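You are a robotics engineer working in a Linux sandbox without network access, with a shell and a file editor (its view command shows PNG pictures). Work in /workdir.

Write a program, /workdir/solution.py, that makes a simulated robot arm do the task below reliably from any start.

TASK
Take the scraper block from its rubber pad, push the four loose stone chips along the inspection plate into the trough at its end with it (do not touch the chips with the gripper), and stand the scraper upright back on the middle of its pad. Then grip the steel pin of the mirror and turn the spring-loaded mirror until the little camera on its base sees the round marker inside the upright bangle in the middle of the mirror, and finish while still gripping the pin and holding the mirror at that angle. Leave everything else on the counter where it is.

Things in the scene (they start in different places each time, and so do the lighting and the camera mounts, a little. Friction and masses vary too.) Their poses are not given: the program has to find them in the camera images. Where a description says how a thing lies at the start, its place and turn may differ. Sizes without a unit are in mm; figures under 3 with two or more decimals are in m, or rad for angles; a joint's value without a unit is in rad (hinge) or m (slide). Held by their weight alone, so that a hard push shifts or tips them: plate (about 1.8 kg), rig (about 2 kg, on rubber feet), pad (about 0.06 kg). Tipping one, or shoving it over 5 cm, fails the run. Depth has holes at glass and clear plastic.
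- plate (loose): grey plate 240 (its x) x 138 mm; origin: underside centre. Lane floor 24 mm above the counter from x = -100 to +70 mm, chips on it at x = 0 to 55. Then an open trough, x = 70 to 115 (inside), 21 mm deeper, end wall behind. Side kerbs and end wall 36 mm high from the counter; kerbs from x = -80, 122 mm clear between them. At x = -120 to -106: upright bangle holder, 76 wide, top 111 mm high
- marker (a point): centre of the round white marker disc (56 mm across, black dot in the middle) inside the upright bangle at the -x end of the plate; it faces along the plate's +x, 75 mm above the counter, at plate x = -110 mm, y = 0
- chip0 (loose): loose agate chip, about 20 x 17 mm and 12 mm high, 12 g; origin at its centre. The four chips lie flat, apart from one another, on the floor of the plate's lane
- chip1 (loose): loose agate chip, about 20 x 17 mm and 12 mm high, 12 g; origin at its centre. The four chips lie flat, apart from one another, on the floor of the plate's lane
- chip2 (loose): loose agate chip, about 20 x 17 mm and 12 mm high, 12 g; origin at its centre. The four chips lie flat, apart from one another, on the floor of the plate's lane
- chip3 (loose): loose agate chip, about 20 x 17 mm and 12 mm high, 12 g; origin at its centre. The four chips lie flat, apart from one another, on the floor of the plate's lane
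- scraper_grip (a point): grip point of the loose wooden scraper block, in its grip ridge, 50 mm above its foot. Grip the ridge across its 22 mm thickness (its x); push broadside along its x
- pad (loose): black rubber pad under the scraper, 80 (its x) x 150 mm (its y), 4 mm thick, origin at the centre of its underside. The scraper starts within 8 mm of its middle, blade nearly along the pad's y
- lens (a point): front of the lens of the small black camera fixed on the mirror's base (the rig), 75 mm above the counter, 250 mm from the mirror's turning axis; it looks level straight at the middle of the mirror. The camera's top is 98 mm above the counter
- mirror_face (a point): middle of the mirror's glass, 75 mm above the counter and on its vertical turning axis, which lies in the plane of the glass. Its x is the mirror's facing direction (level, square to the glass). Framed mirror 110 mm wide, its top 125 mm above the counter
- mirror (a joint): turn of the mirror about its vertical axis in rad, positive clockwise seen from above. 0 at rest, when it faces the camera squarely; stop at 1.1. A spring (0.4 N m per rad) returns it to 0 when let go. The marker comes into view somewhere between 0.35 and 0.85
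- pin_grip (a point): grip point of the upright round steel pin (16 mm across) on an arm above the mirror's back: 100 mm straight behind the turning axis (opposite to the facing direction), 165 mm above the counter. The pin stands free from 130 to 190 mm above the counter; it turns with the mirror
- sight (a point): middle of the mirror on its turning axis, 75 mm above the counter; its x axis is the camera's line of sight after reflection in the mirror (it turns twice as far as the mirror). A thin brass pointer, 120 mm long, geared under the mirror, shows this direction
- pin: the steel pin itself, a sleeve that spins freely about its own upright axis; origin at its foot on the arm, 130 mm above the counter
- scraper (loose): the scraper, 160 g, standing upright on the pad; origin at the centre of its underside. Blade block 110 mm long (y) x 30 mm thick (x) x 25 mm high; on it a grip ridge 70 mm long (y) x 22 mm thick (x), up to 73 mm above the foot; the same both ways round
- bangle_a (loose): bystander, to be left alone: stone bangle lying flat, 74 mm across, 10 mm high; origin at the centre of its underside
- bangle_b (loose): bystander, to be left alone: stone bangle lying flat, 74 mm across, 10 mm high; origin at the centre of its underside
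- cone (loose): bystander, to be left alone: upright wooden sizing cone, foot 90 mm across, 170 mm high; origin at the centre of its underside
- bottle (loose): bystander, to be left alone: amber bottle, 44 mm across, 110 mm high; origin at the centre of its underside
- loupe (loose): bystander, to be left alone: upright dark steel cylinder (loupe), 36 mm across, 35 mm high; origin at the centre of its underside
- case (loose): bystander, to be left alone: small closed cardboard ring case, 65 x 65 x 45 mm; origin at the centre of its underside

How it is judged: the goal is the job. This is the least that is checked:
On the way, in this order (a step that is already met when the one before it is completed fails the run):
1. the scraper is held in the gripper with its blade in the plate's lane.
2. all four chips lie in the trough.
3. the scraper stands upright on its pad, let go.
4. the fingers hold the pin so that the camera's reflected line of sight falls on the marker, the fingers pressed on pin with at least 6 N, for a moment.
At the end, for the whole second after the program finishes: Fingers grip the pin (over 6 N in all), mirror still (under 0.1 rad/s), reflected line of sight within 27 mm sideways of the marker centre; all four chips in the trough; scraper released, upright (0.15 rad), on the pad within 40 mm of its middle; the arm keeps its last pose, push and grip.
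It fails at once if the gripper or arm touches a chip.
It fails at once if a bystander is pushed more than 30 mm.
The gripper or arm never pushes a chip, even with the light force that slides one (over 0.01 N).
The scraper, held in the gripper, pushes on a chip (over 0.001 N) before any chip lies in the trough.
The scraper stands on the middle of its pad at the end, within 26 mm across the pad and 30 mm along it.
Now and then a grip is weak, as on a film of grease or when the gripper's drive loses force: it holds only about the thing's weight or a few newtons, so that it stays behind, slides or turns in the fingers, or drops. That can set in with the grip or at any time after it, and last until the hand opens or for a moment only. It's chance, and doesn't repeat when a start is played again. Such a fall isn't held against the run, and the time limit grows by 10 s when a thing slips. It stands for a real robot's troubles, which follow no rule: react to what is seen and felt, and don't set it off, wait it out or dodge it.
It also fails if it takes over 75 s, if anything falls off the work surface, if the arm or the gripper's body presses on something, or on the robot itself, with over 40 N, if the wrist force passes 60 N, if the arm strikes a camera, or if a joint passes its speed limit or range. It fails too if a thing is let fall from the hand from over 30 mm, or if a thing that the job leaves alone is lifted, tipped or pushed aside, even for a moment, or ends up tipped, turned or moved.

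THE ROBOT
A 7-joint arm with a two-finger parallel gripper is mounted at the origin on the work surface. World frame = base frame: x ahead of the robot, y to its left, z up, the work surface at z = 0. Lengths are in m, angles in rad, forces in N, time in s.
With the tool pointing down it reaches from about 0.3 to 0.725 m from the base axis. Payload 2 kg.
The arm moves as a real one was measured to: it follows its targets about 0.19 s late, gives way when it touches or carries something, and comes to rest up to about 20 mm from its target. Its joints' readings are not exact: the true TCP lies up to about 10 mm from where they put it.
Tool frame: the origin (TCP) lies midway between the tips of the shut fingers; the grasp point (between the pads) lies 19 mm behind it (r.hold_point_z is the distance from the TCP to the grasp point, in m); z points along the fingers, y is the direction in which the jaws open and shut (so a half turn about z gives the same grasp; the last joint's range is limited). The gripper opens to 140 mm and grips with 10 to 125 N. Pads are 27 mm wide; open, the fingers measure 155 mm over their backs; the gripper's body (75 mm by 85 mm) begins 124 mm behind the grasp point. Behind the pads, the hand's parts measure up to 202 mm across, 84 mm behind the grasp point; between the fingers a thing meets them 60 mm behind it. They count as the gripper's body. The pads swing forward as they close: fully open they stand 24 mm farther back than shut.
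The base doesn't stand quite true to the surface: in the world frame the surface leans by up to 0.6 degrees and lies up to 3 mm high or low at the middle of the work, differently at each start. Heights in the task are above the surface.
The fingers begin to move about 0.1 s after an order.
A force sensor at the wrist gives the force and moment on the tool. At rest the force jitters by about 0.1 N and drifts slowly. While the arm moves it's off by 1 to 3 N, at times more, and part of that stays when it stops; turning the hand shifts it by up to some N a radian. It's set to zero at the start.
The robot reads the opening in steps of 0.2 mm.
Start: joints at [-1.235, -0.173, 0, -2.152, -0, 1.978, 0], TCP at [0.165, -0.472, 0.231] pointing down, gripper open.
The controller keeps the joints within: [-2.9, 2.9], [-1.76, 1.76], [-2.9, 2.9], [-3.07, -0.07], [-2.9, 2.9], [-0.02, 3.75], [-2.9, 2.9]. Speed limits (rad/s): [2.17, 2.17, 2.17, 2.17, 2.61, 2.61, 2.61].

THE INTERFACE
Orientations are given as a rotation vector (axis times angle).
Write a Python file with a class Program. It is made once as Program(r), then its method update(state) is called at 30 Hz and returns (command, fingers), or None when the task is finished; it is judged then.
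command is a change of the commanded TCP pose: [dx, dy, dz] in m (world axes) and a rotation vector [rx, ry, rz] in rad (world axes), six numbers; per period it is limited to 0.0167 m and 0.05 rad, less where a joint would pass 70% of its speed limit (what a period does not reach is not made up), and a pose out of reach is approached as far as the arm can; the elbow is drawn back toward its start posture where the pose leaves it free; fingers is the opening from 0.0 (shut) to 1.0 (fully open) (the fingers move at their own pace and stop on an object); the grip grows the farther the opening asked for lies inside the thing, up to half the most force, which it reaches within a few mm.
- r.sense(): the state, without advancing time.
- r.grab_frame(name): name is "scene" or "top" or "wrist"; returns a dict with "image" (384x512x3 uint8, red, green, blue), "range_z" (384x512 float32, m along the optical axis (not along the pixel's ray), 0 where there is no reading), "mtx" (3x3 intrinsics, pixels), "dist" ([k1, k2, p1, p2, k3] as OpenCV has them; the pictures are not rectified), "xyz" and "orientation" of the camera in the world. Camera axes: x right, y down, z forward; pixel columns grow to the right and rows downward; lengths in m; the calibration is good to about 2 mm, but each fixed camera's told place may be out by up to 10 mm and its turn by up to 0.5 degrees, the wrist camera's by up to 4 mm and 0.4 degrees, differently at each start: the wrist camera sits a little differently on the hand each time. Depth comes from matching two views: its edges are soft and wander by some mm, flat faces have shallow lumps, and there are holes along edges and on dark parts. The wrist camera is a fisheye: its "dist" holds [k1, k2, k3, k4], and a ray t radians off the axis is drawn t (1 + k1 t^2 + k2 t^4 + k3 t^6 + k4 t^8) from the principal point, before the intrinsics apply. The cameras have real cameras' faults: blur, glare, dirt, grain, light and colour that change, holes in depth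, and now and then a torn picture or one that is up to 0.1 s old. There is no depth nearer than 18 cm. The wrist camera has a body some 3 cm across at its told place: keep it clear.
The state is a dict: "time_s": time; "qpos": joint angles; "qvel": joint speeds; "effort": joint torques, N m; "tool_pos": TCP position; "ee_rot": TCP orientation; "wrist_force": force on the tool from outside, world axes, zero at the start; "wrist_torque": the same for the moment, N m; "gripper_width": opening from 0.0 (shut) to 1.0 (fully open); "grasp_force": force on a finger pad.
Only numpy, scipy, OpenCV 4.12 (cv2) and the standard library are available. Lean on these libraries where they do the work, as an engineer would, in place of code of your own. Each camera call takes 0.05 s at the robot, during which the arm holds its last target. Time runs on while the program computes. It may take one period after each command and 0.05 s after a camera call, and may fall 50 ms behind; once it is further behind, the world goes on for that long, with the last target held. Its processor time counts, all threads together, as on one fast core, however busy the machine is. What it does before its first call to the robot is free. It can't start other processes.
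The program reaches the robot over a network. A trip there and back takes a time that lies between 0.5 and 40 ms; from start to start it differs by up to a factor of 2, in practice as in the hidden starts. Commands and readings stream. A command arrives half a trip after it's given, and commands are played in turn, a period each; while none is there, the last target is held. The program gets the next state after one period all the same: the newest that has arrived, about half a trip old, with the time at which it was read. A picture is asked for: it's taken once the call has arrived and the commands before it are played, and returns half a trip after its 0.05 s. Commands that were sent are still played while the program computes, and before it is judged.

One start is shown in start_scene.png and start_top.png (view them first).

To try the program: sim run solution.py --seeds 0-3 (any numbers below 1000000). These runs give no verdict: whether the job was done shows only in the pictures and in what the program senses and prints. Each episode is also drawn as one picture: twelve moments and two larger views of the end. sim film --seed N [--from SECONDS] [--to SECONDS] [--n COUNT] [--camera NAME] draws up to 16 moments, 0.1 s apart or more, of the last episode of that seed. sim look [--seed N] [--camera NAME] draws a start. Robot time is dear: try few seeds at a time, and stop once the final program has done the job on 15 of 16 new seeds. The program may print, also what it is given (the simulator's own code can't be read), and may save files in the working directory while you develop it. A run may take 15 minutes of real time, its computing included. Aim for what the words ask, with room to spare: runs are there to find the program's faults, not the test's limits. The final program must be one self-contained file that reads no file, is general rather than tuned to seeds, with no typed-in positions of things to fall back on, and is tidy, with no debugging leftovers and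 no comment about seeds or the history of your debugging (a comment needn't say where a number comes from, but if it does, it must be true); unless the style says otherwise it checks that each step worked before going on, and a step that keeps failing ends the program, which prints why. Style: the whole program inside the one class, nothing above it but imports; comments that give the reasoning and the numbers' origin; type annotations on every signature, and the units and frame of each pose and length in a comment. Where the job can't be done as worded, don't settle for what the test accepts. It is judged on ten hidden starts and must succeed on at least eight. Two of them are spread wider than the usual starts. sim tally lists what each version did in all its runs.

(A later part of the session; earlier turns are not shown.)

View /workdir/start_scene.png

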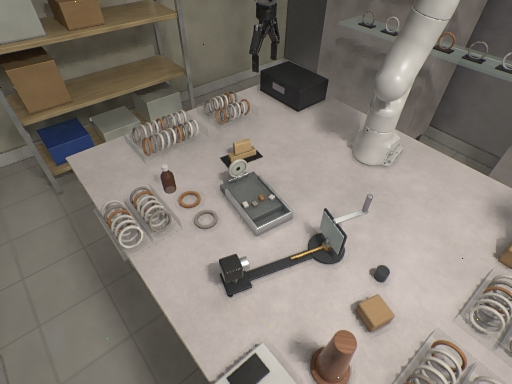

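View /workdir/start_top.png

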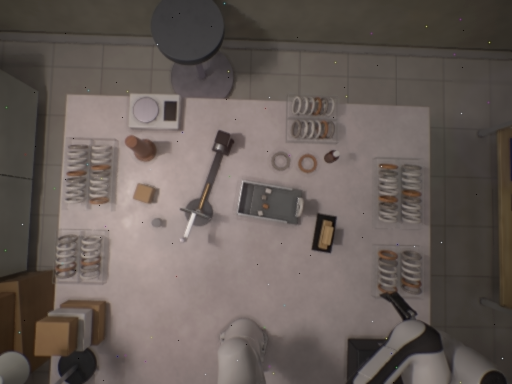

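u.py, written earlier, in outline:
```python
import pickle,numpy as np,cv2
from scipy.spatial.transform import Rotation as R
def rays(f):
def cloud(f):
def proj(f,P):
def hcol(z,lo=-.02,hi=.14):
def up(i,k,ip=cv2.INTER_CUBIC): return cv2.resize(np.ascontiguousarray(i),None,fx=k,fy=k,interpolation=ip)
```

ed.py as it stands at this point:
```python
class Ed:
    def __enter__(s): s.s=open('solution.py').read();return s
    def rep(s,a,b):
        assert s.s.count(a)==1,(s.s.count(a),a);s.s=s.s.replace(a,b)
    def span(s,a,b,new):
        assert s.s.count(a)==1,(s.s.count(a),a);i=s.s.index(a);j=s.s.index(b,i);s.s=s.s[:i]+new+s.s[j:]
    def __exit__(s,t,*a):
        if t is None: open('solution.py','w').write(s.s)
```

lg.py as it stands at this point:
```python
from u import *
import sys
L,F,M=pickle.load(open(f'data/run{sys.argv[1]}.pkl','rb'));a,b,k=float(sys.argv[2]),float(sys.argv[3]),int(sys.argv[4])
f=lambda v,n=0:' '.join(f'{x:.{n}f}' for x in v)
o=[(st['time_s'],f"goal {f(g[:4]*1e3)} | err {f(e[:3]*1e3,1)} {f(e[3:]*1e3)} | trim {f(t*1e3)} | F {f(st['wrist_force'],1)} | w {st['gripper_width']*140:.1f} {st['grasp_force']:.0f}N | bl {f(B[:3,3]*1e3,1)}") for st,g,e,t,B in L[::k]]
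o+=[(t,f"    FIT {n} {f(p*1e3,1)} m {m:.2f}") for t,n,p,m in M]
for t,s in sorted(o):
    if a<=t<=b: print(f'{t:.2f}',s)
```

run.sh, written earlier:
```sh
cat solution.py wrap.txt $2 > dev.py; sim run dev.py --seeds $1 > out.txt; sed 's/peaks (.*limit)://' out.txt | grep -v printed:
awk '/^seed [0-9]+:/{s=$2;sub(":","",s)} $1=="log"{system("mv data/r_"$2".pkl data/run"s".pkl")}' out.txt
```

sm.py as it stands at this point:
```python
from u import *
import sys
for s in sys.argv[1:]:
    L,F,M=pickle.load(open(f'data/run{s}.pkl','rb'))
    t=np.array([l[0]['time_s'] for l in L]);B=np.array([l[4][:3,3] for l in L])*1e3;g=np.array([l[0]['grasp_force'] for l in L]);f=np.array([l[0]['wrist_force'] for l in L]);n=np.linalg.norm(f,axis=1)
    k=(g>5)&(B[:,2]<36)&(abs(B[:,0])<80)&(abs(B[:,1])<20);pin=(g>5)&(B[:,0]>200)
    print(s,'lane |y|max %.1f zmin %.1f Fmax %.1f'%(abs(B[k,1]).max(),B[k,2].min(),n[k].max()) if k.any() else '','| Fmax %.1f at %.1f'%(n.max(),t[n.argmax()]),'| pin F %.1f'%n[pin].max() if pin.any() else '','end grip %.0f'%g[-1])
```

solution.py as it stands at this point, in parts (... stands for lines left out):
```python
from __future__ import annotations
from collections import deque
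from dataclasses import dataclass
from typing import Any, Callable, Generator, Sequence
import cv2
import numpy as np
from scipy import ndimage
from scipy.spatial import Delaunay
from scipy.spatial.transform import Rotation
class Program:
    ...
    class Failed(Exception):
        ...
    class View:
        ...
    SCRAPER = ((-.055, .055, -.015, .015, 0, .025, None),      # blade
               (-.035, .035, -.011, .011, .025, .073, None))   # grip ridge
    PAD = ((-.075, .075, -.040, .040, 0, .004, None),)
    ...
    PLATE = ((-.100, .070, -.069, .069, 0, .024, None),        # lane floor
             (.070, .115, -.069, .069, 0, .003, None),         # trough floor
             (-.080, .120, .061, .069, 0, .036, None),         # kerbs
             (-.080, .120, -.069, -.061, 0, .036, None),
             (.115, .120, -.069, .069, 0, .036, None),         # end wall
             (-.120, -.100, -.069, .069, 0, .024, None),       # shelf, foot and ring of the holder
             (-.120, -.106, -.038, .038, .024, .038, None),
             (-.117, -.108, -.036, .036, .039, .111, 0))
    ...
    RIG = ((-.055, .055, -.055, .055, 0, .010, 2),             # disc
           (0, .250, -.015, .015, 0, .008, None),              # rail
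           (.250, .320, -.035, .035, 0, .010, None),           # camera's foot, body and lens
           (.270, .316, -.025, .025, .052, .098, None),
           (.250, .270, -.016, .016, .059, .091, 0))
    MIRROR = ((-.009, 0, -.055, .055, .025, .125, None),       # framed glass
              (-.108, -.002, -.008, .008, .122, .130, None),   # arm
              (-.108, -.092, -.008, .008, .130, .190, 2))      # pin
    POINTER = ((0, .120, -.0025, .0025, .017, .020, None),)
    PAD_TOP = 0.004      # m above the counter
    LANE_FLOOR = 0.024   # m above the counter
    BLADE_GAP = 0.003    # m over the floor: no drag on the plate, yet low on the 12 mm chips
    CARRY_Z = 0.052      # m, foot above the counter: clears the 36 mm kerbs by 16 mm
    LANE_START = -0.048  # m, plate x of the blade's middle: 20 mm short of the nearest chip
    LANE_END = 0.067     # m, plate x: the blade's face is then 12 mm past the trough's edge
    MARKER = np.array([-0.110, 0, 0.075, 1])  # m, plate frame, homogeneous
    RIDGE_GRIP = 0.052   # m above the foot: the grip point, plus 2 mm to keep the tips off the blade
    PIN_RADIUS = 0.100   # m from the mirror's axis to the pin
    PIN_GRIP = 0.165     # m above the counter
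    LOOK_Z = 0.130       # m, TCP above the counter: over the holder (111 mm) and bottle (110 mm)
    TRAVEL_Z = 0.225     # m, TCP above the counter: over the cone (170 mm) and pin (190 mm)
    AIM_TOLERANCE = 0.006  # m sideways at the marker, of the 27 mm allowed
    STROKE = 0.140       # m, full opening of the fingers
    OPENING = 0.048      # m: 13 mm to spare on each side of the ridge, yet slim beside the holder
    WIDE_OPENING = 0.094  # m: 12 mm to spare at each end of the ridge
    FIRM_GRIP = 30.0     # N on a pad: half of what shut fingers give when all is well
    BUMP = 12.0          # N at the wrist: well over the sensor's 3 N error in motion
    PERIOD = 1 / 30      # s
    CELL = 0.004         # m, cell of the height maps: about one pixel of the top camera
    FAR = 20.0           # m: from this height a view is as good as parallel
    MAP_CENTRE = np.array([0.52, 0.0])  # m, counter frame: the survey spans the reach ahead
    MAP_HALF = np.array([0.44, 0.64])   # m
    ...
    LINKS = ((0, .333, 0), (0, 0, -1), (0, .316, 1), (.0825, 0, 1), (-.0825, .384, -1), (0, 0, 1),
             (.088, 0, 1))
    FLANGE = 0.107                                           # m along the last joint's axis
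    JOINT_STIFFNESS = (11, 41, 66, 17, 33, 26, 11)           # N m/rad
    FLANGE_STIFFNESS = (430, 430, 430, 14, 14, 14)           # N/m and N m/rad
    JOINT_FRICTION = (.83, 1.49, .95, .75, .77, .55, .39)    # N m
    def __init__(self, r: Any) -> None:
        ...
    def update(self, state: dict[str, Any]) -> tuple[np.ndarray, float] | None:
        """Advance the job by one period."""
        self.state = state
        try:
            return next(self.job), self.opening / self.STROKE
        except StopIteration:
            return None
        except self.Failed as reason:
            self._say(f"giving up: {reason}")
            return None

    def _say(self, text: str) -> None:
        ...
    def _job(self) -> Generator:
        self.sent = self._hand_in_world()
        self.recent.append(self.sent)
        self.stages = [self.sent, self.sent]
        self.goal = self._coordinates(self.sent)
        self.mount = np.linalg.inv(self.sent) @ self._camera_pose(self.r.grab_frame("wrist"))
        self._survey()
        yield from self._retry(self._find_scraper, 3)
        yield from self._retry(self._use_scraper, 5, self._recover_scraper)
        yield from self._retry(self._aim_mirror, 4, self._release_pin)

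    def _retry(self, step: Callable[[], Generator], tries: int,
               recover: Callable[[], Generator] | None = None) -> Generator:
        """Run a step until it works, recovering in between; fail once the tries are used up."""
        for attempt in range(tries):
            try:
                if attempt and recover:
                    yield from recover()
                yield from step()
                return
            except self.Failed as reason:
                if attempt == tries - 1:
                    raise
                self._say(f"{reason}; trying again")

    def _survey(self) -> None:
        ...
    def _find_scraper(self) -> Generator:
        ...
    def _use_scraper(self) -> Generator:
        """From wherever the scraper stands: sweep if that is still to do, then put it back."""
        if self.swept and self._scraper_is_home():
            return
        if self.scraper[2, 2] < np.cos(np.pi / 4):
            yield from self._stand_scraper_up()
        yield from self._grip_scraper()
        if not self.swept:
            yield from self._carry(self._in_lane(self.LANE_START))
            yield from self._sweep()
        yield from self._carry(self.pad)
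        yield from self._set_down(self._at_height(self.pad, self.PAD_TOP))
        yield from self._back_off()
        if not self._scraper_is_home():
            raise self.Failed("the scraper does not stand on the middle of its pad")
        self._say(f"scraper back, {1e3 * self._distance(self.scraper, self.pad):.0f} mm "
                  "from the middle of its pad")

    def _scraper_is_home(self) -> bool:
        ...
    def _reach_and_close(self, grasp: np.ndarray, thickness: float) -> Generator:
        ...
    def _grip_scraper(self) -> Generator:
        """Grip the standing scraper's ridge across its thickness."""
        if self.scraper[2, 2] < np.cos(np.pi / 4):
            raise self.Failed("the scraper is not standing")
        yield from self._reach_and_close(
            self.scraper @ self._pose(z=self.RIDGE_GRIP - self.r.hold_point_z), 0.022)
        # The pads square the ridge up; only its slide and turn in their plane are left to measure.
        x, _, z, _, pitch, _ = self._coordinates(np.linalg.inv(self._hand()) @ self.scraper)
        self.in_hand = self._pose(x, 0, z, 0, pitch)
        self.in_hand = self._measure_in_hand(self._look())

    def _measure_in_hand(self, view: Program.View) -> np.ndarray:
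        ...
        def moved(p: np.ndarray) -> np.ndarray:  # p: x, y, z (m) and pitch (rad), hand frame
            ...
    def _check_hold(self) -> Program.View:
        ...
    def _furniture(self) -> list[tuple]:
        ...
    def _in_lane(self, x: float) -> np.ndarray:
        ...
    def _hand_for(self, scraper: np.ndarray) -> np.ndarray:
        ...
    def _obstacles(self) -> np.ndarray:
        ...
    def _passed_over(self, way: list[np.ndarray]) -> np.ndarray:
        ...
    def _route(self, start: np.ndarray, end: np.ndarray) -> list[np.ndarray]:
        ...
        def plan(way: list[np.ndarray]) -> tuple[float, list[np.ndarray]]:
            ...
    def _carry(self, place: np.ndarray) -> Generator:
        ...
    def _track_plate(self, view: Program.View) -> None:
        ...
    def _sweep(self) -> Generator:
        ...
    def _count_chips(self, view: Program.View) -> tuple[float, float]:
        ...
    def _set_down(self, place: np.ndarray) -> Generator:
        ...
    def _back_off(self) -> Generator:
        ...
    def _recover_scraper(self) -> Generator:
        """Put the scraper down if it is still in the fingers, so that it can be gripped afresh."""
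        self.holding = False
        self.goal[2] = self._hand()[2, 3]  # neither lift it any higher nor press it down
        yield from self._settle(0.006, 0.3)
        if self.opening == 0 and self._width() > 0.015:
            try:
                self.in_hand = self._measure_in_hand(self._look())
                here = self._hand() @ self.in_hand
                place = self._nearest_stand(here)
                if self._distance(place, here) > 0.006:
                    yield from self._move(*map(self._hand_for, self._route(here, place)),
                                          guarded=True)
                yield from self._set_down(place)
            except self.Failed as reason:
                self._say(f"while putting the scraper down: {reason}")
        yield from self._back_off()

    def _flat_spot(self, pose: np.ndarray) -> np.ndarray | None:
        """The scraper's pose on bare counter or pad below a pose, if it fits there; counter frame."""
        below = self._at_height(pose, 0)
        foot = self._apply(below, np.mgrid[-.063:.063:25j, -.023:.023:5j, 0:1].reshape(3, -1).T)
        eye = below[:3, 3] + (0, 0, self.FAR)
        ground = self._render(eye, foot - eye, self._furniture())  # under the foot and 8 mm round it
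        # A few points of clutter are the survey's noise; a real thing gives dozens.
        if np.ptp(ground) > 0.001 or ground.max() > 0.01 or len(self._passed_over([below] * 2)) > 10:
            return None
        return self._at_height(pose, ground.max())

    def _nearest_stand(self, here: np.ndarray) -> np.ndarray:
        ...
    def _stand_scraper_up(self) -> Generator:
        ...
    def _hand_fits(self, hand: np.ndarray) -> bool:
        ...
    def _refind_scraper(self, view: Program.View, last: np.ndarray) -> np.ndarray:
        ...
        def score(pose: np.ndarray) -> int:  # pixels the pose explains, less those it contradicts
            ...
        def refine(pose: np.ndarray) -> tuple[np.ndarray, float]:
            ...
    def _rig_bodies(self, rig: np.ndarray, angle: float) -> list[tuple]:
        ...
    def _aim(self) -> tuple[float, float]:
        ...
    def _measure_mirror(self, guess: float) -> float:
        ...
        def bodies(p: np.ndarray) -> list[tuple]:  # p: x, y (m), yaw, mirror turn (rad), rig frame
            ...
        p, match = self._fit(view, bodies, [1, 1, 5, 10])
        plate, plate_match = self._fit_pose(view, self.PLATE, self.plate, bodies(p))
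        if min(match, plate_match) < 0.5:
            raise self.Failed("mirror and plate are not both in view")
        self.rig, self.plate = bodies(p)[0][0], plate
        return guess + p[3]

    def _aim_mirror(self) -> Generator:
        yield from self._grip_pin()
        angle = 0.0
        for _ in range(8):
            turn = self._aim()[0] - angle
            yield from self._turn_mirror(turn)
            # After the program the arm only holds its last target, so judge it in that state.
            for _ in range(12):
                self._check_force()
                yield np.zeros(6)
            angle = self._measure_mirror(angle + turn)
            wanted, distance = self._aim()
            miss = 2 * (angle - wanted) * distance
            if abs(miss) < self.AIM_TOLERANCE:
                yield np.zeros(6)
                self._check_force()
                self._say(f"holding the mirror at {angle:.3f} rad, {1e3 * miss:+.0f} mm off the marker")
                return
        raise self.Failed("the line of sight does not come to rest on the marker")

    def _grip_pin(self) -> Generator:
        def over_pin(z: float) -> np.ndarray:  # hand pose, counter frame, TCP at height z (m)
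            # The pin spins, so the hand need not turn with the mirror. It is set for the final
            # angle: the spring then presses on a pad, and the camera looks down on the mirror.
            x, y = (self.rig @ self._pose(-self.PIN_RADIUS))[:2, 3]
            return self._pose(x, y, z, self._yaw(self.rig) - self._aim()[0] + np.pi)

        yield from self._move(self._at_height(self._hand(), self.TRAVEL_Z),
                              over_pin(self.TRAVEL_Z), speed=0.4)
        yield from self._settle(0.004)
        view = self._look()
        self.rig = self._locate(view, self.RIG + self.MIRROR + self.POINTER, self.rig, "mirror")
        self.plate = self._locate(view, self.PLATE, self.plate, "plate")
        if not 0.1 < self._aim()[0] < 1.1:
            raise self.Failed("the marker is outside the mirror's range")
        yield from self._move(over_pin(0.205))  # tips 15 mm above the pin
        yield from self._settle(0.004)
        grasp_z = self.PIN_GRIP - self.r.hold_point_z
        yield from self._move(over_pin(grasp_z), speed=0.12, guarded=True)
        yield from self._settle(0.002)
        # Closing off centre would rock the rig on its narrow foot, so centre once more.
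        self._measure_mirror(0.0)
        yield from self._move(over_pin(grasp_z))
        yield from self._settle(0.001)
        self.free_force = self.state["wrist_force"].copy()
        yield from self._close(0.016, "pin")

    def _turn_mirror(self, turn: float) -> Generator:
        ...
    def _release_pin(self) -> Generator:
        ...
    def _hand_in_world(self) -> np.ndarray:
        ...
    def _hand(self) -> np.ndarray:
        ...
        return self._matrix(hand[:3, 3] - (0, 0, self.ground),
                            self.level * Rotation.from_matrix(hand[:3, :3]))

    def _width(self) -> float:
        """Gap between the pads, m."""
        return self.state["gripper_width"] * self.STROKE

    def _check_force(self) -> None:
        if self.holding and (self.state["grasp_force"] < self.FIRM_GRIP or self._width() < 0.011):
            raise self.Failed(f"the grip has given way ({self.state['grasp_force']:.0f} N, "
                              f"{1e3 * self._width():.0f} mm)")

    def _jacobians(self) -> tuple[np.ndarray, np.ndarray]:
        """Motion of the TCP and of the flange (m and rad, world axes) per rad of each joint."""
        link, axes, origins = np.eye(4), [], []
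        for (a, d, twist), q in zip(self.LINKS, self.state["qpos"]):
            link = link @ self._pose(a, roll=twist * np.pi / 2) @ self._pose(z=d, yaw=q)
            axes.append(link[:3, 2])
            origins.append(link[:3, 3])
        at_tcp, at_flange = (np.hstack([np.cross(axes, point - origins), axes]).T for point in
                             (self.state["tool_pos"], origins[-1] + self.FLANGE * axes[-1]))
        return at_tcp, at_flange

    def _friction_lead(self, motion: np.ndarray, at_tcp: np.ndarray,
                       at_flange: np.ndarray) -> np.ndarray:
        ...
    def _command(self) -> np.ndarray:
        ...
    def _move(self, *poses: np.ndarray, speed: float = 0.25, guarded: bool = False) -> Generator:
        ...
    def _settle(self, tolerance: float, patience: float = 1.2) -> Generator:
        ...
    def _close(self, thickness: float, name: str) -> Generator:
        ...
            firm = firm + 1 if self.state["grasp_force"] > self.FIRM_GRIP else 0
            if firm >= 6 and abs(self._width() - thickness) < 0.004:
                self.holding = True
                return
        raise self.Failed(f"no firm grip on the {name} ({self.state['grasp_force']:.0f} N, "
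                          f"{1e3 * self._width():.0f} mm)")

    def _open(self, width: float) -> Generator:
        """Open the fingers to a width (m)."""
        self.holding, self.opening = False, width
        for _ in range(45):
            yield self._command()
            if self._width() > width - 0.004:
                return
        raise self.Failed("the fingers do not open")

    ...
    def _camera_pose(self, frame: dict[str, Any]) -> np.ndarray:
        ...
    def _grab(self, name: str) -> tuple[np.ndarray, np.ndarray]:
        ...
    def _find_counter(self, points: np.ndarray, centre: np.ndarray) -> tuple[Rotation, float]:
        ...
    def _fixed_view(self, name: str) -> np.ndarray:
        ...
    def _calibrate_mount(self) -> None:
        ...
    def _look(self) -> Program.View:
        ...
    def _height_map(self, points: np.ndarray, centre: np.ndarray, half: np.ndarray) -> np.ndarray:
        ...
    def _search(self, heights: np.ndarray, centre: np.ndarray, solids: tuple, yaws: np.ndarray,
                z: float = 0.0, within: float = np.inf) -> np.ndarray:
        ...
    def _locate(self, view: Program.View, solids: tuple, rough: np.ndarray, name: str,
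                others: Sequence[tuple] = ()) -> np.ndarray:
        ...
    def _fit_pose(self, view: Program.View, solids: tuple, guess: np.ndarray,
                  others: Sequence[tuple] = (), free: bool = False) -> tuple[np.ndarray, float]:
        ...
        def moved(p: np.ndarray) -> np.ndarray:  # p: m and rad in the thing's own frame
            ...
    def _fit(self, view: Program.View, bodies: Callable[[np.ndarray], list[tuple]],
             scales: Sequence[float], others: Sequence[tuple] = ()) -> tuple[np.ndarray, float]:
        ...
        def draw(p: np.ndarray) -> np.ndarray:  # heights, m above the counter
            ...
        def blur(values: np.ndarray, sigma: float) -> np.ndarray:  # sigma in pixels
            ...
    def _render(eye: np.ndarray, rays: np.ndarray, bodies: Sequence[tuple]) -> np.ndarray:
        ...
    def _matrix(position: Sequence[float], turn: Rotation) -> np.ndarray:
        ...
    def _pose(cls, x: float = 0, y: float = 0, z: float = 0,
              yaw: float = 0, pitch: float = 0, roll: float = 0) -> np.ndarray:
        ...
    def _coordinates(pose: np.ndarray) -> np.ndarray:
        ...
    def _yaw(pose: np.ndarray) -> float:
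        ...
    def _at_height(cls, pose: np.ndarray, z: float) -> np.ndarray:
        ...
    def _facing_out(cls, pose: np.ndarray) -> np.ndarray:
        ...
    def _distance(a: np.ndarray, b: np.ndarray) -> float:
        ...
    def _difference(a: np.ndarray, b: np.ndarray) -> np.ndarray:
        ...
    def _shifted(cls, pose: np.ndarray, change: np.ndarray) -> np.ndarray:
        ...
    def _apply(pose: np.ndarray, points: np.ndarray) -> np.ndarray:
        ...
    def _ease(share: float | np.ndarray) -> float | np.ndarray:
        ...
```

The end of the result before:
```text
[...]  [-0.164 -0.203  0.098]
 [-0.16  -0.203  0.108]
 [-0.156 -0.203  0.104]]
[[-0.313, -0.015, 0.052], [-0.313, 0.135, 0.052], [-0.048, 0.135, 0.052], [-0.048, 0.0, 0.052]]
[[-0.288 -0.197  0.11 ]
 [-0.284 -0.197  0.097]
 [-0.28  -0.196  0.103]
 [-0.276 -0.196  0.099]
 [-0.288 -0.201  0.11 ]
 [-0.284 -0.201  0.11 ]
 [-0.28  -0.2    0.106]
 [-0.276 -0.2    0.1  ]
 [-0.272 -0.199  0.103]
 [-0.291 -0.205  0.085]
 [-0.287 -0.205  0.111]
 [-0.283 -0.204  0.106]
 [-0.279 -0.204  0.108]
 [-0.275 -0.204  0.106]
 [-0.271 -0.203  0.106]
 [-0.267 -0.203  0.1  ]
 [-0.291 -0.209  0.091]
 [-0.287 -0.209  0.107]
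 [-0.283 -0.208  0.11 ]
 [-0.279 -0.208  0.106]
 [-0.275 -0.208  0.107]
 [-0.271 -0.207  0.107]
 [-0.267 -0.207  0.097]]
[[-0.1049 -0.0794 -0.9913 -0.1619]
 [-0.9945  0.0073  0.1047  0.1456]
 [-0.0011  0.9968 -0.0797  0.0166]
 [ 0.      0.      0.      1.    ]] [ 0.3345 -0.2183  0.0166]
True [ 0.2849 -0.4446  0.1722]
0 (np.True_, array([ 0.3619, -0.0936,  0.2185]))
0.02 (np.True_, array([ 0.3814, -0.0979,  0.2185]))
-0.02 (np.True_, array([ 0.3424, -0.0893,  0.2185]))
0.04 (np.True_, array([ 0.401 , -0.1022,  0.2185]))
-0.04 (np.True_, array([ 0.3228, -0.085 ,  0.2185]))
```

```bash
cd /workdir; sh run.sh 7 inj.txt; sim run solution.py --seeds 100-107 | sed 's/peaks (.*limit)://' | grep -v printed: | tee f1.txt
```

```text
seed 7: stopped at 75.00 s: out of time (75.0 s, 3.92 s of it while the program computed)
   {'wrist_N': 15.07, 'joint_speed': 0.61}
    INJECT 11.5 [-0.209  0.132  0.052]
     11.9 s  the grip has given way (0 N, 21 mm); trying again
     20.9 s  no firm grip on the scraper (63 N, 65 mm); trying again
     23.3 s  while putting the scraper down: the hand has bumped into something
     32.5 s  no firm grip on the scraper (63 N, 66 mm); trying again
     34.5 s  while putting the scraper down: the hand has bumped into something
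     43.6 s  no firm grip on the scraper (63 N, 66 mm); trying again
     63.0 s  chips seen by area: 0.0 in the lane, 4.2 in the trough
     70.9 s  scraper back, 4 mm from the middle of its pad
seed 7 drawn, picture: /workdir/pics/film_29_7.png
1 run
seed 100: ran (45.2 s, 3.57 s of it while the program computed)
   {'wrist_N': 6.48, 'joint_speed': 0.33}
     20.6 s  chips seen by area: 0.0 in the lane, 3.9 in the trough
     29.3 s  scraper back, 1 mm from the middle of its pad
     43.9 s  holding the mirror at 0.689 rad, +0 mm off the marker
seed 101: ran (51.37 s, 4.13 s of it while the program computed)
   {'wrist_N': 5.12, 'joint_speed': 0.45}
     10.1 s  the grip has given way (14 N, 22 mm); trying again
     14.9 s  the grip has given way (30 N, 21 mm); trying again
     30.3 s  chips seen by area: 0.0 in the lane, 3.8 in the trough
     36.6 s  scraper back, 2 mm from the middle of its pad
     50.0 s  holding the mirror at 0.504 rad, -0 mm off the marker
seed 102: ran (48.01 s, 3.88 s of it while the program computed)
   {'wrist_N': 7.27, 'joint_speed': 0.31}
      9.0 s  the grip has given way (14 N, 22 mm); trying again
     25.7 s  chips seen by area: 0.0 in the lane, 3.9 in the trough
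     33.4 s  scraper back, 2 mm from the middle of its pad
     46.7 s  holding the mirror at 0.673 rad, -0 mm off the marker
seed 103: ran (48.98 s, 3.83 s of it while the program computed)
   {'wrist_N': 9.48, 'joint_speed': 0.26}
     11.5 s  the grip has given way (16 N, 22 mm); trying again
     27.3 s  chips seen by area: 0.0 in the lane, 4.3 in the trough
     34.6 s  scraper back, 2 mm from the middle of its pad
     47.6 s  holding the mirror at 0.658 rad, +2 mm off the marker
seed 104: ran (41.44 s, 3.65 s of it while the program computed)
   {'wrist_N': 5.54, 'joint_speed': 0.33}
     19.8 s  chips seen by area: 0.0 in the lane, 4.2 in the trough
     26.5 s  scraper back, 1 mm from the middle of its pad
     40.1 s  holding the mirror at 0.556 rad, +2 mm off the marker
seed 105: ran (41.81 s, 3.59 s of it while the program computed)
   {'wrist_N': 6.78, 'joint_speed': 0.3}
     20.4 s  chips seen by area: 0.0 in the lane, 4.5 in the trough
     27.8 s  scraper back, 2 mm from the middle of its pad
     40.5 s  holding the mirror at 0.577 rad, +1 mm off the marker
seed 106: ran (42.13 s, 3.59 s of it while the program computed)
   {'wrist_N': 3.58, 'joint_speed': 0.39}
     19.9 s  chips seen by area: 0.0 in the lane, 4.3 in the trough
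     26.8 s  scraper back, 2 mm from the middle of its pad
     40.8 s  holding the mirror at 0.549 rad, +2 mm off the marker
seed 107: ran (45.92 s, 3.76 s of it while the program computed)
   {'wrist_N': 5.05, 'joint_speed': 0.32}
      9.4 s  the grip has given way (15 N, 22 mm); trying again
     24.0 s  chips seen by area: 0.0 in the lane, 4.2 in the trough
     30.8 s  scraper back, 3 mm from the middle of its pad
     44.6 s  holding the mirror at 0.639 rad, +4 mm off the marker
seed 100 drawn, picture: /workdir/pics/film_37_100.png
seed 101 drawn, picture: /workdir/pics/film_37_101.png
seed 102 drawn, picture: /workdir/pics/film_37_102.png
seed 103 drawn, picture: /workdir/pics/film_37_103.png
seed 104 drawn, picture: /workdir/pics/film_37_104.png
seed 105 drawn, picture: /workdir/pics/film_37_105.png
seed 106 drawn, picture: /workdir/pics/film_37_106.png
seed 107 drawn, picture: /workdir/pics/film_37_107.png
8 run
```

```bash
cd /workdir; python3 - <<'E'
from u import *
for s in (1,2,4,5,6,8):
    L,F,M=pickle.load(open(f'data/run{s}.pkl','rb'));g=np.array([l[0]['grasp_force'] for l in L]);w=np.array([l[0]['gripper_width']*140 for l in L])
    from scipy import ndimage as nd
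    lab,n=nd.label(g>1);print(s,[round(g[lab==i][4:-4].min()) for i in range(1,n+1) if (lab==i).sum()>12])
    if s in(1,6):
      for i in (1,n): j=np.argmax(lab==i);print(np.c_[w,g][j-2:j+8].T.round(1))
from ed import Ed
with Ed() as e:
    e.span("        firm = 0\n","    def _open(",'''        widths: deque[float] = deque(maxlen=7)  # m; 0.2 s of them outlast the fingers' 0.1 s delay
        for step in range(45):
            yield self._command()
            widths.append(self._width())
            if step >= 10 and np.ptp(widths) < 0.001:
                break
        # The fingers flex under the grip: they read 2 mm short on the pin, 5 mm on 70 mm.
        if (self.state["grasp_force"] < self.FIRM_GRIP
                or abs(self._width() - thickness) > 0.004 + 0.07 * thickness):
            raise self.Failed(f"no firm grip on the {name} ({self._grip_reading()})")
        self.holding = True

''')
    e.span("    def _check_force(","    def _jacobians(",'''    def _grip_reading(self) -> str:
        return f"{self.state['grasp_force']:.0f} N, {1e3 * self._width():.0f} mm"

    def _check_force(self) -> None:
        """Fail if a grip has weakened, or has shut farther than the 16 mm pin would let it."""
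        if self.holding and (self.state["grasp_force"] < self.FIRM_GRIP or self._width() < 0.011):
            raise self.Failed(f"the grip has given way ({self._grip_reading()})")

''')
    e.rep("self._use_scraper, 5,","self._use_scraper, 6,")
    e.rep("    def _aim_mirror(self) -> Generator:\n",'    def _aim_mirror(self) -> Generator:\n        """Grip the pin, then turn and measure until the line of sight rests on the marker."""\n')
    e.rep("    def _grip_pin(self) -> Generator:\n",'    def _grip_pin(self) -> Generator:\n        """Measure the rig from above, come down round the pin and grip it."""\n')
E
sh run.sh 7 inj.txt; awk 'length>102' solution.py
```

```text
1 [61, 61, 62]
[[33.9 25.7 20.3 20.3 20.3 20.3 20.3 20.3 20.3 20.3]
 [ 0.   0.  61.6 61.7 61.9 61.9 61.9 62.  62.  62. ]]
[[33.9 25.7 17.3 13.5 13.5 13.5 13.5 13.5 13.5 13.5]
 [ 0.   0.   1.7 61.4 61.9 61.9 61.9 61.9 61.9 61.9]]
2 [61, 61]
4 [61, 61, 61]
5 [61, 62, 61, 61]
6 [61, 64, 62, 62]
[[31.8 23.6 20.1 20.1 20.1 20.1 20.1 20.1 20.1 20.1]
 [ 0.   0.8 62.6 62.9 63.  63.1 63.1 63.1 63.2 63.2]]
[[31.8 23.6 15.4 13.3 13.3 13.3 13.3 13.3 13.3 13.3]
 [ 0.   0.   8.9 61.2 61.6 61.5 61.6 61.6 61.6 61.6]]
8 [61, 52, 61]
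seed 7: ran (82.28 s, 4.28 s of it while the program computed)
   {'wrist_N': 17.85, 'joint_speed': 0.66}
    INJECT 11.7 [-0.209  0.132  0.052]
     12.1 s  the grip has given way (0 N, 27 mm); trying again
     20.4 s  the grip has given way (14 N, 69 mm); trying again
     22.6 s  while putting the scraper down: the hand has bumped into something
     30.1 s  the hand has bumped into something; trying again
     46.5 s  the fallen scraper has been turned upright
     58.4 s  chips seen by area: 0.0 in the lane, 4.0 in the trough
     66.2 s  scraper back, 3 mm from the middle of its pad
     80.6 s  holding the mirror at 0.612 rad, +2 mm off the marker
    log 69146 mount [0.0013 0.0012 0.    ]
seed 7 drawn, picture: /workdir/pics/film_38_7.png
1 run
                self._say(f"holding the mirror at {angle:.3f} rad, {1e3 * miss:+.0f} mm off the marker")
        """Height (m) at which rays from `eye` (m) meet (pose, solids) pairs, else 0; counter frame."""
```

```bash
cd /workdir; python3 lg.py 7 29.2 30.3 3 | cut -d'|' -f1-5;  python3 - <<'E'
from u import *
from solution import Program as P
L,F,M=pickle.load(open('data/run7.pkl','rb'))
for n,st,f,S in F:
    if 12<st['time_s']<52: print(round(st['time_s'],1),P._coordinates(np.linalg.inv(S['plate'])@S['scraper']))
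E
```

```text
29.24 goal 381 -63 50 -1886 | err 2.5 5.3 -17.5 -4 4 10 | trim 3 3 2 2 -9 -5 | F -0.2 0.4 -1.1 | w 94.0 0N 
29.34 goal 381 -63 50 -1886 | err 0.3 3.0 -9.6 0 3 8 | trim 3 3 2 2 -9 -5 | F 0.6 -0.1 -0.1 | w 94.0 0N 
29.44 goal 381 -63 50 -1886 | err -0.0 1.9 -4.9 4 2 9 | trim 3 3 2 2 -9 -4 | F 0.1 0.3 -0.6 | w 94.0 0N 
29.54 goal 381 -63 50 -1886 | err -0.3 1.4 -3.0 7 5 10 | trim 2 3 2 2 -8 -3 | F 0.1 0.1 -0.6 | w 94.0 0N 
29.64 goal 380 -64 50 -1886 | err -1.1 0.4 -3.4 7 6 9 | trim 2 3 2 3 -8 -2 | F -0.2 -0.2 -0.1 | w 94.0 0N 
29.74 goal 379 -69 45 -1886 | err -2.4 -4.7 -7.3 6 7 11 | trim 2 3 2 4 -7 -1 | F -0.0 -0.1 -0.2 | w 94.0 0N 
29.84 goal 376 -76 38 -1886 | err -5.0 -12.8 -13.8 4 7 10 | trim 2 3 2 4 -7 -0 | F -0.1 0.2 0.0 | w 94.0 0N 
29.94 goal 373 -85 30 -1886 | err -8.1 -20.3 -19.4 1 4 3 | trim 2 3 2 4 -6 0 | F 0.3 0.8 0.9 | w 94.0 0N 
30.04 goal 371 -94 22 -1886 | err -9.0 -23.4 -21.1 -1 3 2 | trim 2 3 1 4 -6 0 | F 0.6 1.4 0.4 | w 94.0 0N 
30.14 goal 379 -78 39 -1897 | err 0.0 0.0 0.0 -0 0 0 | trim -0 -0 -0 0 0 0 | F -0.9 4.5 15.4 | w 94.0 8N 
30.24 goal 379 -78 39 -1897 | err -0.6 6.4 0.4 10 4 2 | trim -1 -0 -1 1 1 1 | F -0.2 7.1 17.5 | w 94.0 9N 
13.9 [-0.0652  0.1346  0.0576  4.7017 -0.0059 -0.0084]
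20.5 [-0.1089  0.1385  0.0169  1.37   -0.0044  1.6588]
25.5 [-0.1084  0.1391  0.0013  4.5092  0.0004 -0.5253]
33.3 [-0.0879  0.1346  0.0163  1.3657 -0.0018  1.6373]
46.5 [-0.0389  0.1477 -0.0032  4.5294  0.0051 -0.0163]
49.4 [-0.0472  0.1384 -0.0003  4.4827 -0.0015 -0.0404]
50.3 [-0.0472  0.1384 -0.0003  4.4827 -0.0015 -0.0404]
51.6 [-0.0472  0.1384 -0.0003  4.4827 -0.0015 -0.0404]
51.6 [-0.0472  0.1384 -0.0003  4.4827 -0.0015 -0.0404]
```

```bash
cd /workdir; python3 - <<'E'
from ed import Ed
with Ed() as e:
    e.span("                self.in_hand = self._measure_in_hand(self._look())\n                here","            except self.Failed","                yield from self._put_down_nearby()\n")
    e.rep("    def _flat_spot(",'''    def _put_down_nearby(self) -> Generator:
        """Lower the scraper, however it now hangs in the fingers, to the nearest safe place."""
        self.in_hand = self._measure_in_hand(self._look())
        here = self._hand() @ self.in_hand
        if self._is_lying(here) and self._is_lying(self.scraper):
            # It has only just been picked off its side, so it goes back as it lay.
            yield from self._move(self._hand_for(self.scraper), speed=0.08, guarded=True)
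            return
        place = self._nearest_stand(here)
        if self._distance(place, here) > 0.006:
            yield from self._move(*map(self._hand_for, self._route(here, place)), guarded=True)
        yield from self._set_down(place)

    @staticmethod
    def _is_lying(scraper: np.ndarray) -> bool:
        """Whether a scraper pose (counter frame) is nearer to lying than to standing."""
        return scraper[2, 2] < np.cos(np.pi / 4)

    def _flat_spot(''')
    e.s=e.s.replace("if self.scraper[2, 2] < np.cos(np.pi / 4):","if self._is_lying(self.scraper):")
    e.rep('''{angle:.3f} rad, {1e3 * miss''','''{angle:.3f} rad, "
                          f"{1e3 * miss''')
    e.rep("Height (m) at which rays from `eye` (m) meet (pose, solids) pairs, else 0; counter frame.","Height (m) where rays from `eye` (m) meet (pose, solids) pairs, or 0; counter frame.")
E
sim run solution.py --seeds 200-207 | sed 's/peaks (.*limit)://' | grep -v printed: | tee f2.txt
```

```text
seed 200: ran (43.93 s, 3.62 s of it while the program computed)
   {'wrist_N': 8.24, 'joint_speed': 0.33}
     20.9 s  chips seen by area: 0.0 in the lane, 4.1 in the trough
     28.8 s  scraper back, 5 mm from the middle of its pad
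     42.6 s  holding the mirror at 0.590 rad, +1 mm off the marker
seed 201: ran (42.58 s, 3.69 s of it while the program computed)
   {'wrist_N': 7.11, 'joint_speed': 0.29}
     20.3 s  chips seen by area: 0.0 in the lane, 3.8 in the trough
     27.6 s  scraper back, 3 mm from the middle of its pad
     41.2 s  holding the mirror at 0.564 rad, +3 mm off the marker
seed 202: ran (42.71 s, 3.62 s of it while the program computed)
   {'wrist_N': 7.14, 'joint_speed': 0.29}
     20.5 s  chips seen by area: 0.0 in the lane, 4.6 in the trough
     27.6 s  scraper back, 2 mm from the middle of its pad
     41.4 s  holding the mirror at 0.634 rad, +3 mm off the marker
seed 203: ran (42.38 s, 3.59 s of it while the program computed)
   {'wrist_N': 7.77, 'joint_speed': 0.28}
     19.9 s  chips seen by area: 0.0 in the lane, 4.5 in the trough
     27.1 s  scraper back, 3 mm from the middle of its pad
     41.0 s  holding the mirror at 0.547 rad, -3 mm off the marker
seed 204: ran (41.03 s, 3.71 s of it while the program computed)
   {'wrist_N': 5.61, 'joint_speed': 0.41}
     20.7 s  chips seen by area: 0.0 in the lane, 4.0 in the trough
     26.9 s  scraper back, 3 mm from the middle of its pad
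     39.7 s  holding the mirror at 0.523 rad, -2 mm off the marker
seed 205: ran (53.34 s, 4.04 s of it while the program computed)
   {'wrist_N': 4.29, 'joint_speed': 0.45}
     10.0 s  the grip has given way (9 N, 22 mm); trying again
     14.8 s  the grip has given way (22 N, 21 mm); trying again
     30.6 s  chips seen by area: 0.0 in the lane, 4.4 in the trough
     38.1 s  scraper back, 2 mm from the middle of its pad
     52.0 s  holding the mirror at 0.504 rad, +2 mm off the marker
seed 206: ran (43.53 s, 3.57 s of it while the program computed)
   {'wrist_N': 5.54, 'joint_speed': 0.36}
     20.9 s  chips seen by area: 0.0 in the lane, 4.4 in the trough
     28.3 s  scraper back, 4 mm from the middle of its pad
     42.2 s  holding the mirror at 0.658 rad, +2 mm off the marker
seed 207: ran (41.48 s, 3.55 s of it while the program computed)
   {'wrist_N': 4.5, 'joint_speed': 0.44}
     20.6 s  chips seen by area: 0.0 in the lane, 4.2 in the trough
     27.0 s  scraper back, 3 mm from the middle of its pad
     40.1 s  holding the mirror at 0.618 rad, +0 mm off the marker
seed 200 drawn, picture: /workdir/pics/film_46_200.png
seed 201 drawn, picture: /workdir/pics/film_46_201.png
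seed 202 drawn, picture: /workdir/pics/film_46_202.png
seed 203 drawn, picture: /workdir/pics/film_46_203.png
seed 204 drawn, picture: /workdir/pics/film_46_204.png
seed 205 drawn, picture: /workdir/pics/film_46_205.png
seed 206 drawn, picture: /workdir/pics/film_46_206.png
seed 207 drawn, picture: /workdir/pics/film_46_207.png
8 run
```

```bash
cd /workdir; sim run solution.py --seeds 208-215 | sed 's/peaks (.*limit)://' | grep -v printed: | tee f3.txt | grep -v drawn; python3 - <<'E'
import cv2,glob,numpy as np
o=[]
for s in range(200,216):
    im=cv2.imread(glob.glob(f'pics/film_*_{s}.png')[0])[795:1020,730:1060];im=cv2.resize(im,None,fx=1.5,fy=1.5,interpolation=cv2.INTER_CUBIC);cv2.putText(im,str(s),(400,325),0,.8,(0,0,255),2);o.append(im)
cv2.imwrite('m.png',np.vstack([np.hstack(o[i:i+4]) for i in range(0,16,4)]))
E
sim tally
```

View /workdir/m.png

```text
seed 208: ran (47.4 s, 3.84 s of it while the program computed)
   {'wrist_N': 5.54, 'joint_speed': 0.32}
      9.3 s  the grip has given way (12 N, 22 mm); trying again
     25.8 s  chips seen by area: 0.0 in the lane, 4.1 in the trough
     33.0 s  scraper back, 4 mm from the middle of its pad
     46.1 s  holding the mirror at 0.649 rad, +1 mm off the marker
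seed 209: ran (41.1 s, 3.41 s of it while the program computed)
   {'wrist_N': 5.77, 'joint_speed': 0.5}
     19.8 s  chips seen by area: 0.0 in the lane, 4.3 in the trough
     26.3 s  scraper back, 3 mm from the middle of its pad
     39.8 s  holding the mirror at 0.639 rad, -0 mm off the marker
seed 210: ran (40.7 s, 3.67 s of it while the program computed)
   {'wrist_N': 5.41, 'joint_speed': 0.4}
     19.7 s  chips seen by area: 0.0 in the lane, 4.4 in the trough
     26.0 s  scraper back, 1 mm from the middle of its pad
     39.4 s  holding the mirror at 0.512 rad, +1 mm off the marker
seed 211: ran (44.45 s, 3.59 s of it while the program computed)
   {'wrist_N': 6.56, 'joint_speed': 0.35}
     21.2 s  chips seen by area: 0.0 in the lane, 4.1 in the trough
     28.9 s  scraper back, 2 mm from the middle of its pad
     43.1 s  holding the mirror at 0.585 rad, +1 mm off the marker
seed 212: ran (46.58 s, 3.84 s of it while the program computed)
   {'wrist_N': 4.46, 'joint_speed': 0.48}
     10.6 s  the grip has given way (22 N, 21 mm); trying again
     25.9 s  chips seen by area: 0.0 in the lane, 3.9 in the trough
     32.0 s  scraper back, 2 mm from the middle of its pad
     45.2 s  holding the mirror at 0.560 rad, +2 mm off the marker
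seed 213: ran (43.82 s, 3.62 s of it while the program computed)
   {'wrist_N': 5.54, 'joint_speed': 0.34}
     20.9 s  chips seen by area: 0.0 in the lane, 4.1 in the trough
     28.7 s  scraper back, 3 mm from the middle of its pad
     42.5 s  holding the mirror at 0.515 rad, -1 mm off the marker
seed 214: ran (45.27 s, 3.82 s of it while the program computed)
   {'wrist_N': 5.53, 'joint_speed': 0.43}
     22.2 s  chips seen by area: 0.0 in the lane, 4.2 in the trough
     30.1 s  scraper back, 2 mm from the middle of its pad
     43.9 s  holding the mirror at 0.545 rad, -1 mm off the marker
seed 215: ran (43.17 s, 3.62 s of it while the program computed)
   {'wrist_N': 6.24, 'joint_speed': 0.32}
     21.2 s  chips seen by area: 0.0 in the lane, 3.9 in the trough
     28.8 s  scraper back, 2 mm from the middle of its pad
     41.8 s  holding the mirror at 0.544 rad, -0 mm off the marker
8 run
version 1, p0.py: 8 runs, on seeds 0-7; peak wrist force 0 N, highest fall 0 mm, largest shift of a thing to be left alone 0 mm
version 2, p1.py: 1 runs, on seeds 1; peak wrist force 2 N, highest fall 0 mm, largest shift of a thing to be left alone 0 mm
version 3, dev.py: 1 runs, on seeds 1; peak wrist force 16 N, highest fall 9 mm, largest shift of a thing to be left alone 0 mm
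version 4, dev.py: 1 runs, on seeds 2; peak wrist force 8 N, highest fall 10 mm, largest shift of a thing to be left alone 0 mm
version 5, dev.py: 6 runs, on seeds 3-8; peak wrist force 9 N, highest fall 10 mm, largest shift of a thing to be left alone 0 mm
version 6, dev.py: 6 runs, on seeds 3-8; peak wrist force 11 N, highest fall 26 mm, largest shift of a thing to be left alone 0 mm
version 7, dev.py: 3 runs, on seeds 1,6-7; peak wrist force 18 N, highest fall 40 mm, largest shift of a thing to be left alone 0 mm
version 8, dev.py: 2 runs, on seeds 6-7; peak wrist force 6 N, highest fall 46 mm, largest shift of a thing to be left alone 0 mm
version 9, dev.py: 1 runs, on seeds 7; peak wrist force 15 N, highest fall 31 mm, largest shift of a thing to be left alone 0 mm
version 10, solution.py: 8 runs, on seeds 100-107; peak wrist force 10 N, highest fall 9 mm, largest shift of a thing to be left alone 0 mm
version 11, dev.py: 1 runs, on seeds 7; peak wrist force 18 N, highest fall 39 mm, largest shift of a thing to be left alone 0 mm
version 12, solution.py as it stands: 16 runs, on seeds 200-215; peak wrist force 8 N, highest fall 10 mm, largest shift of a thing to be left alone 0 mm
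```

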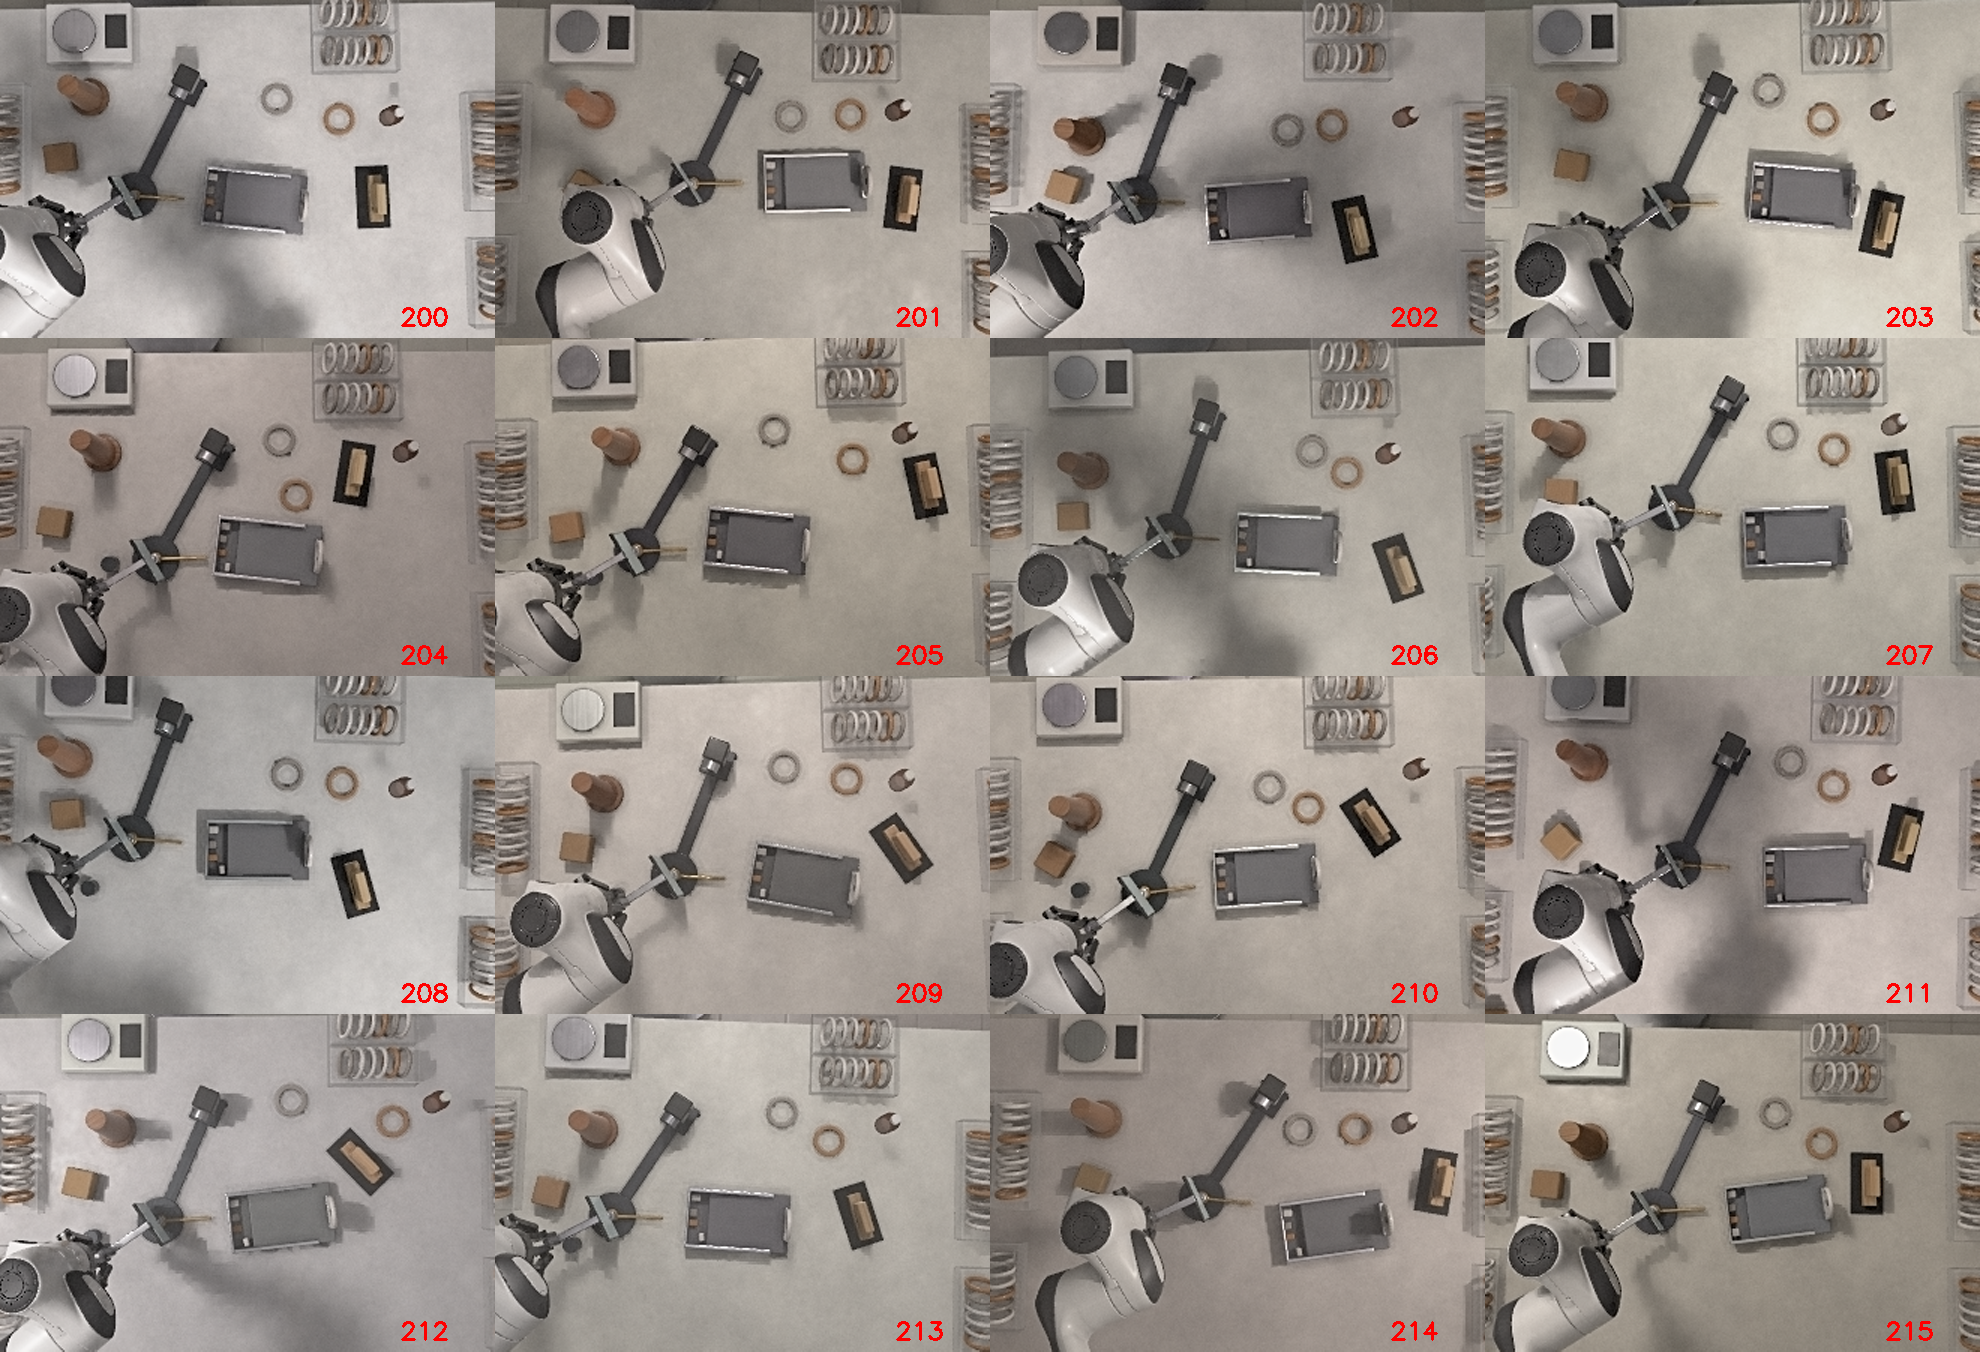

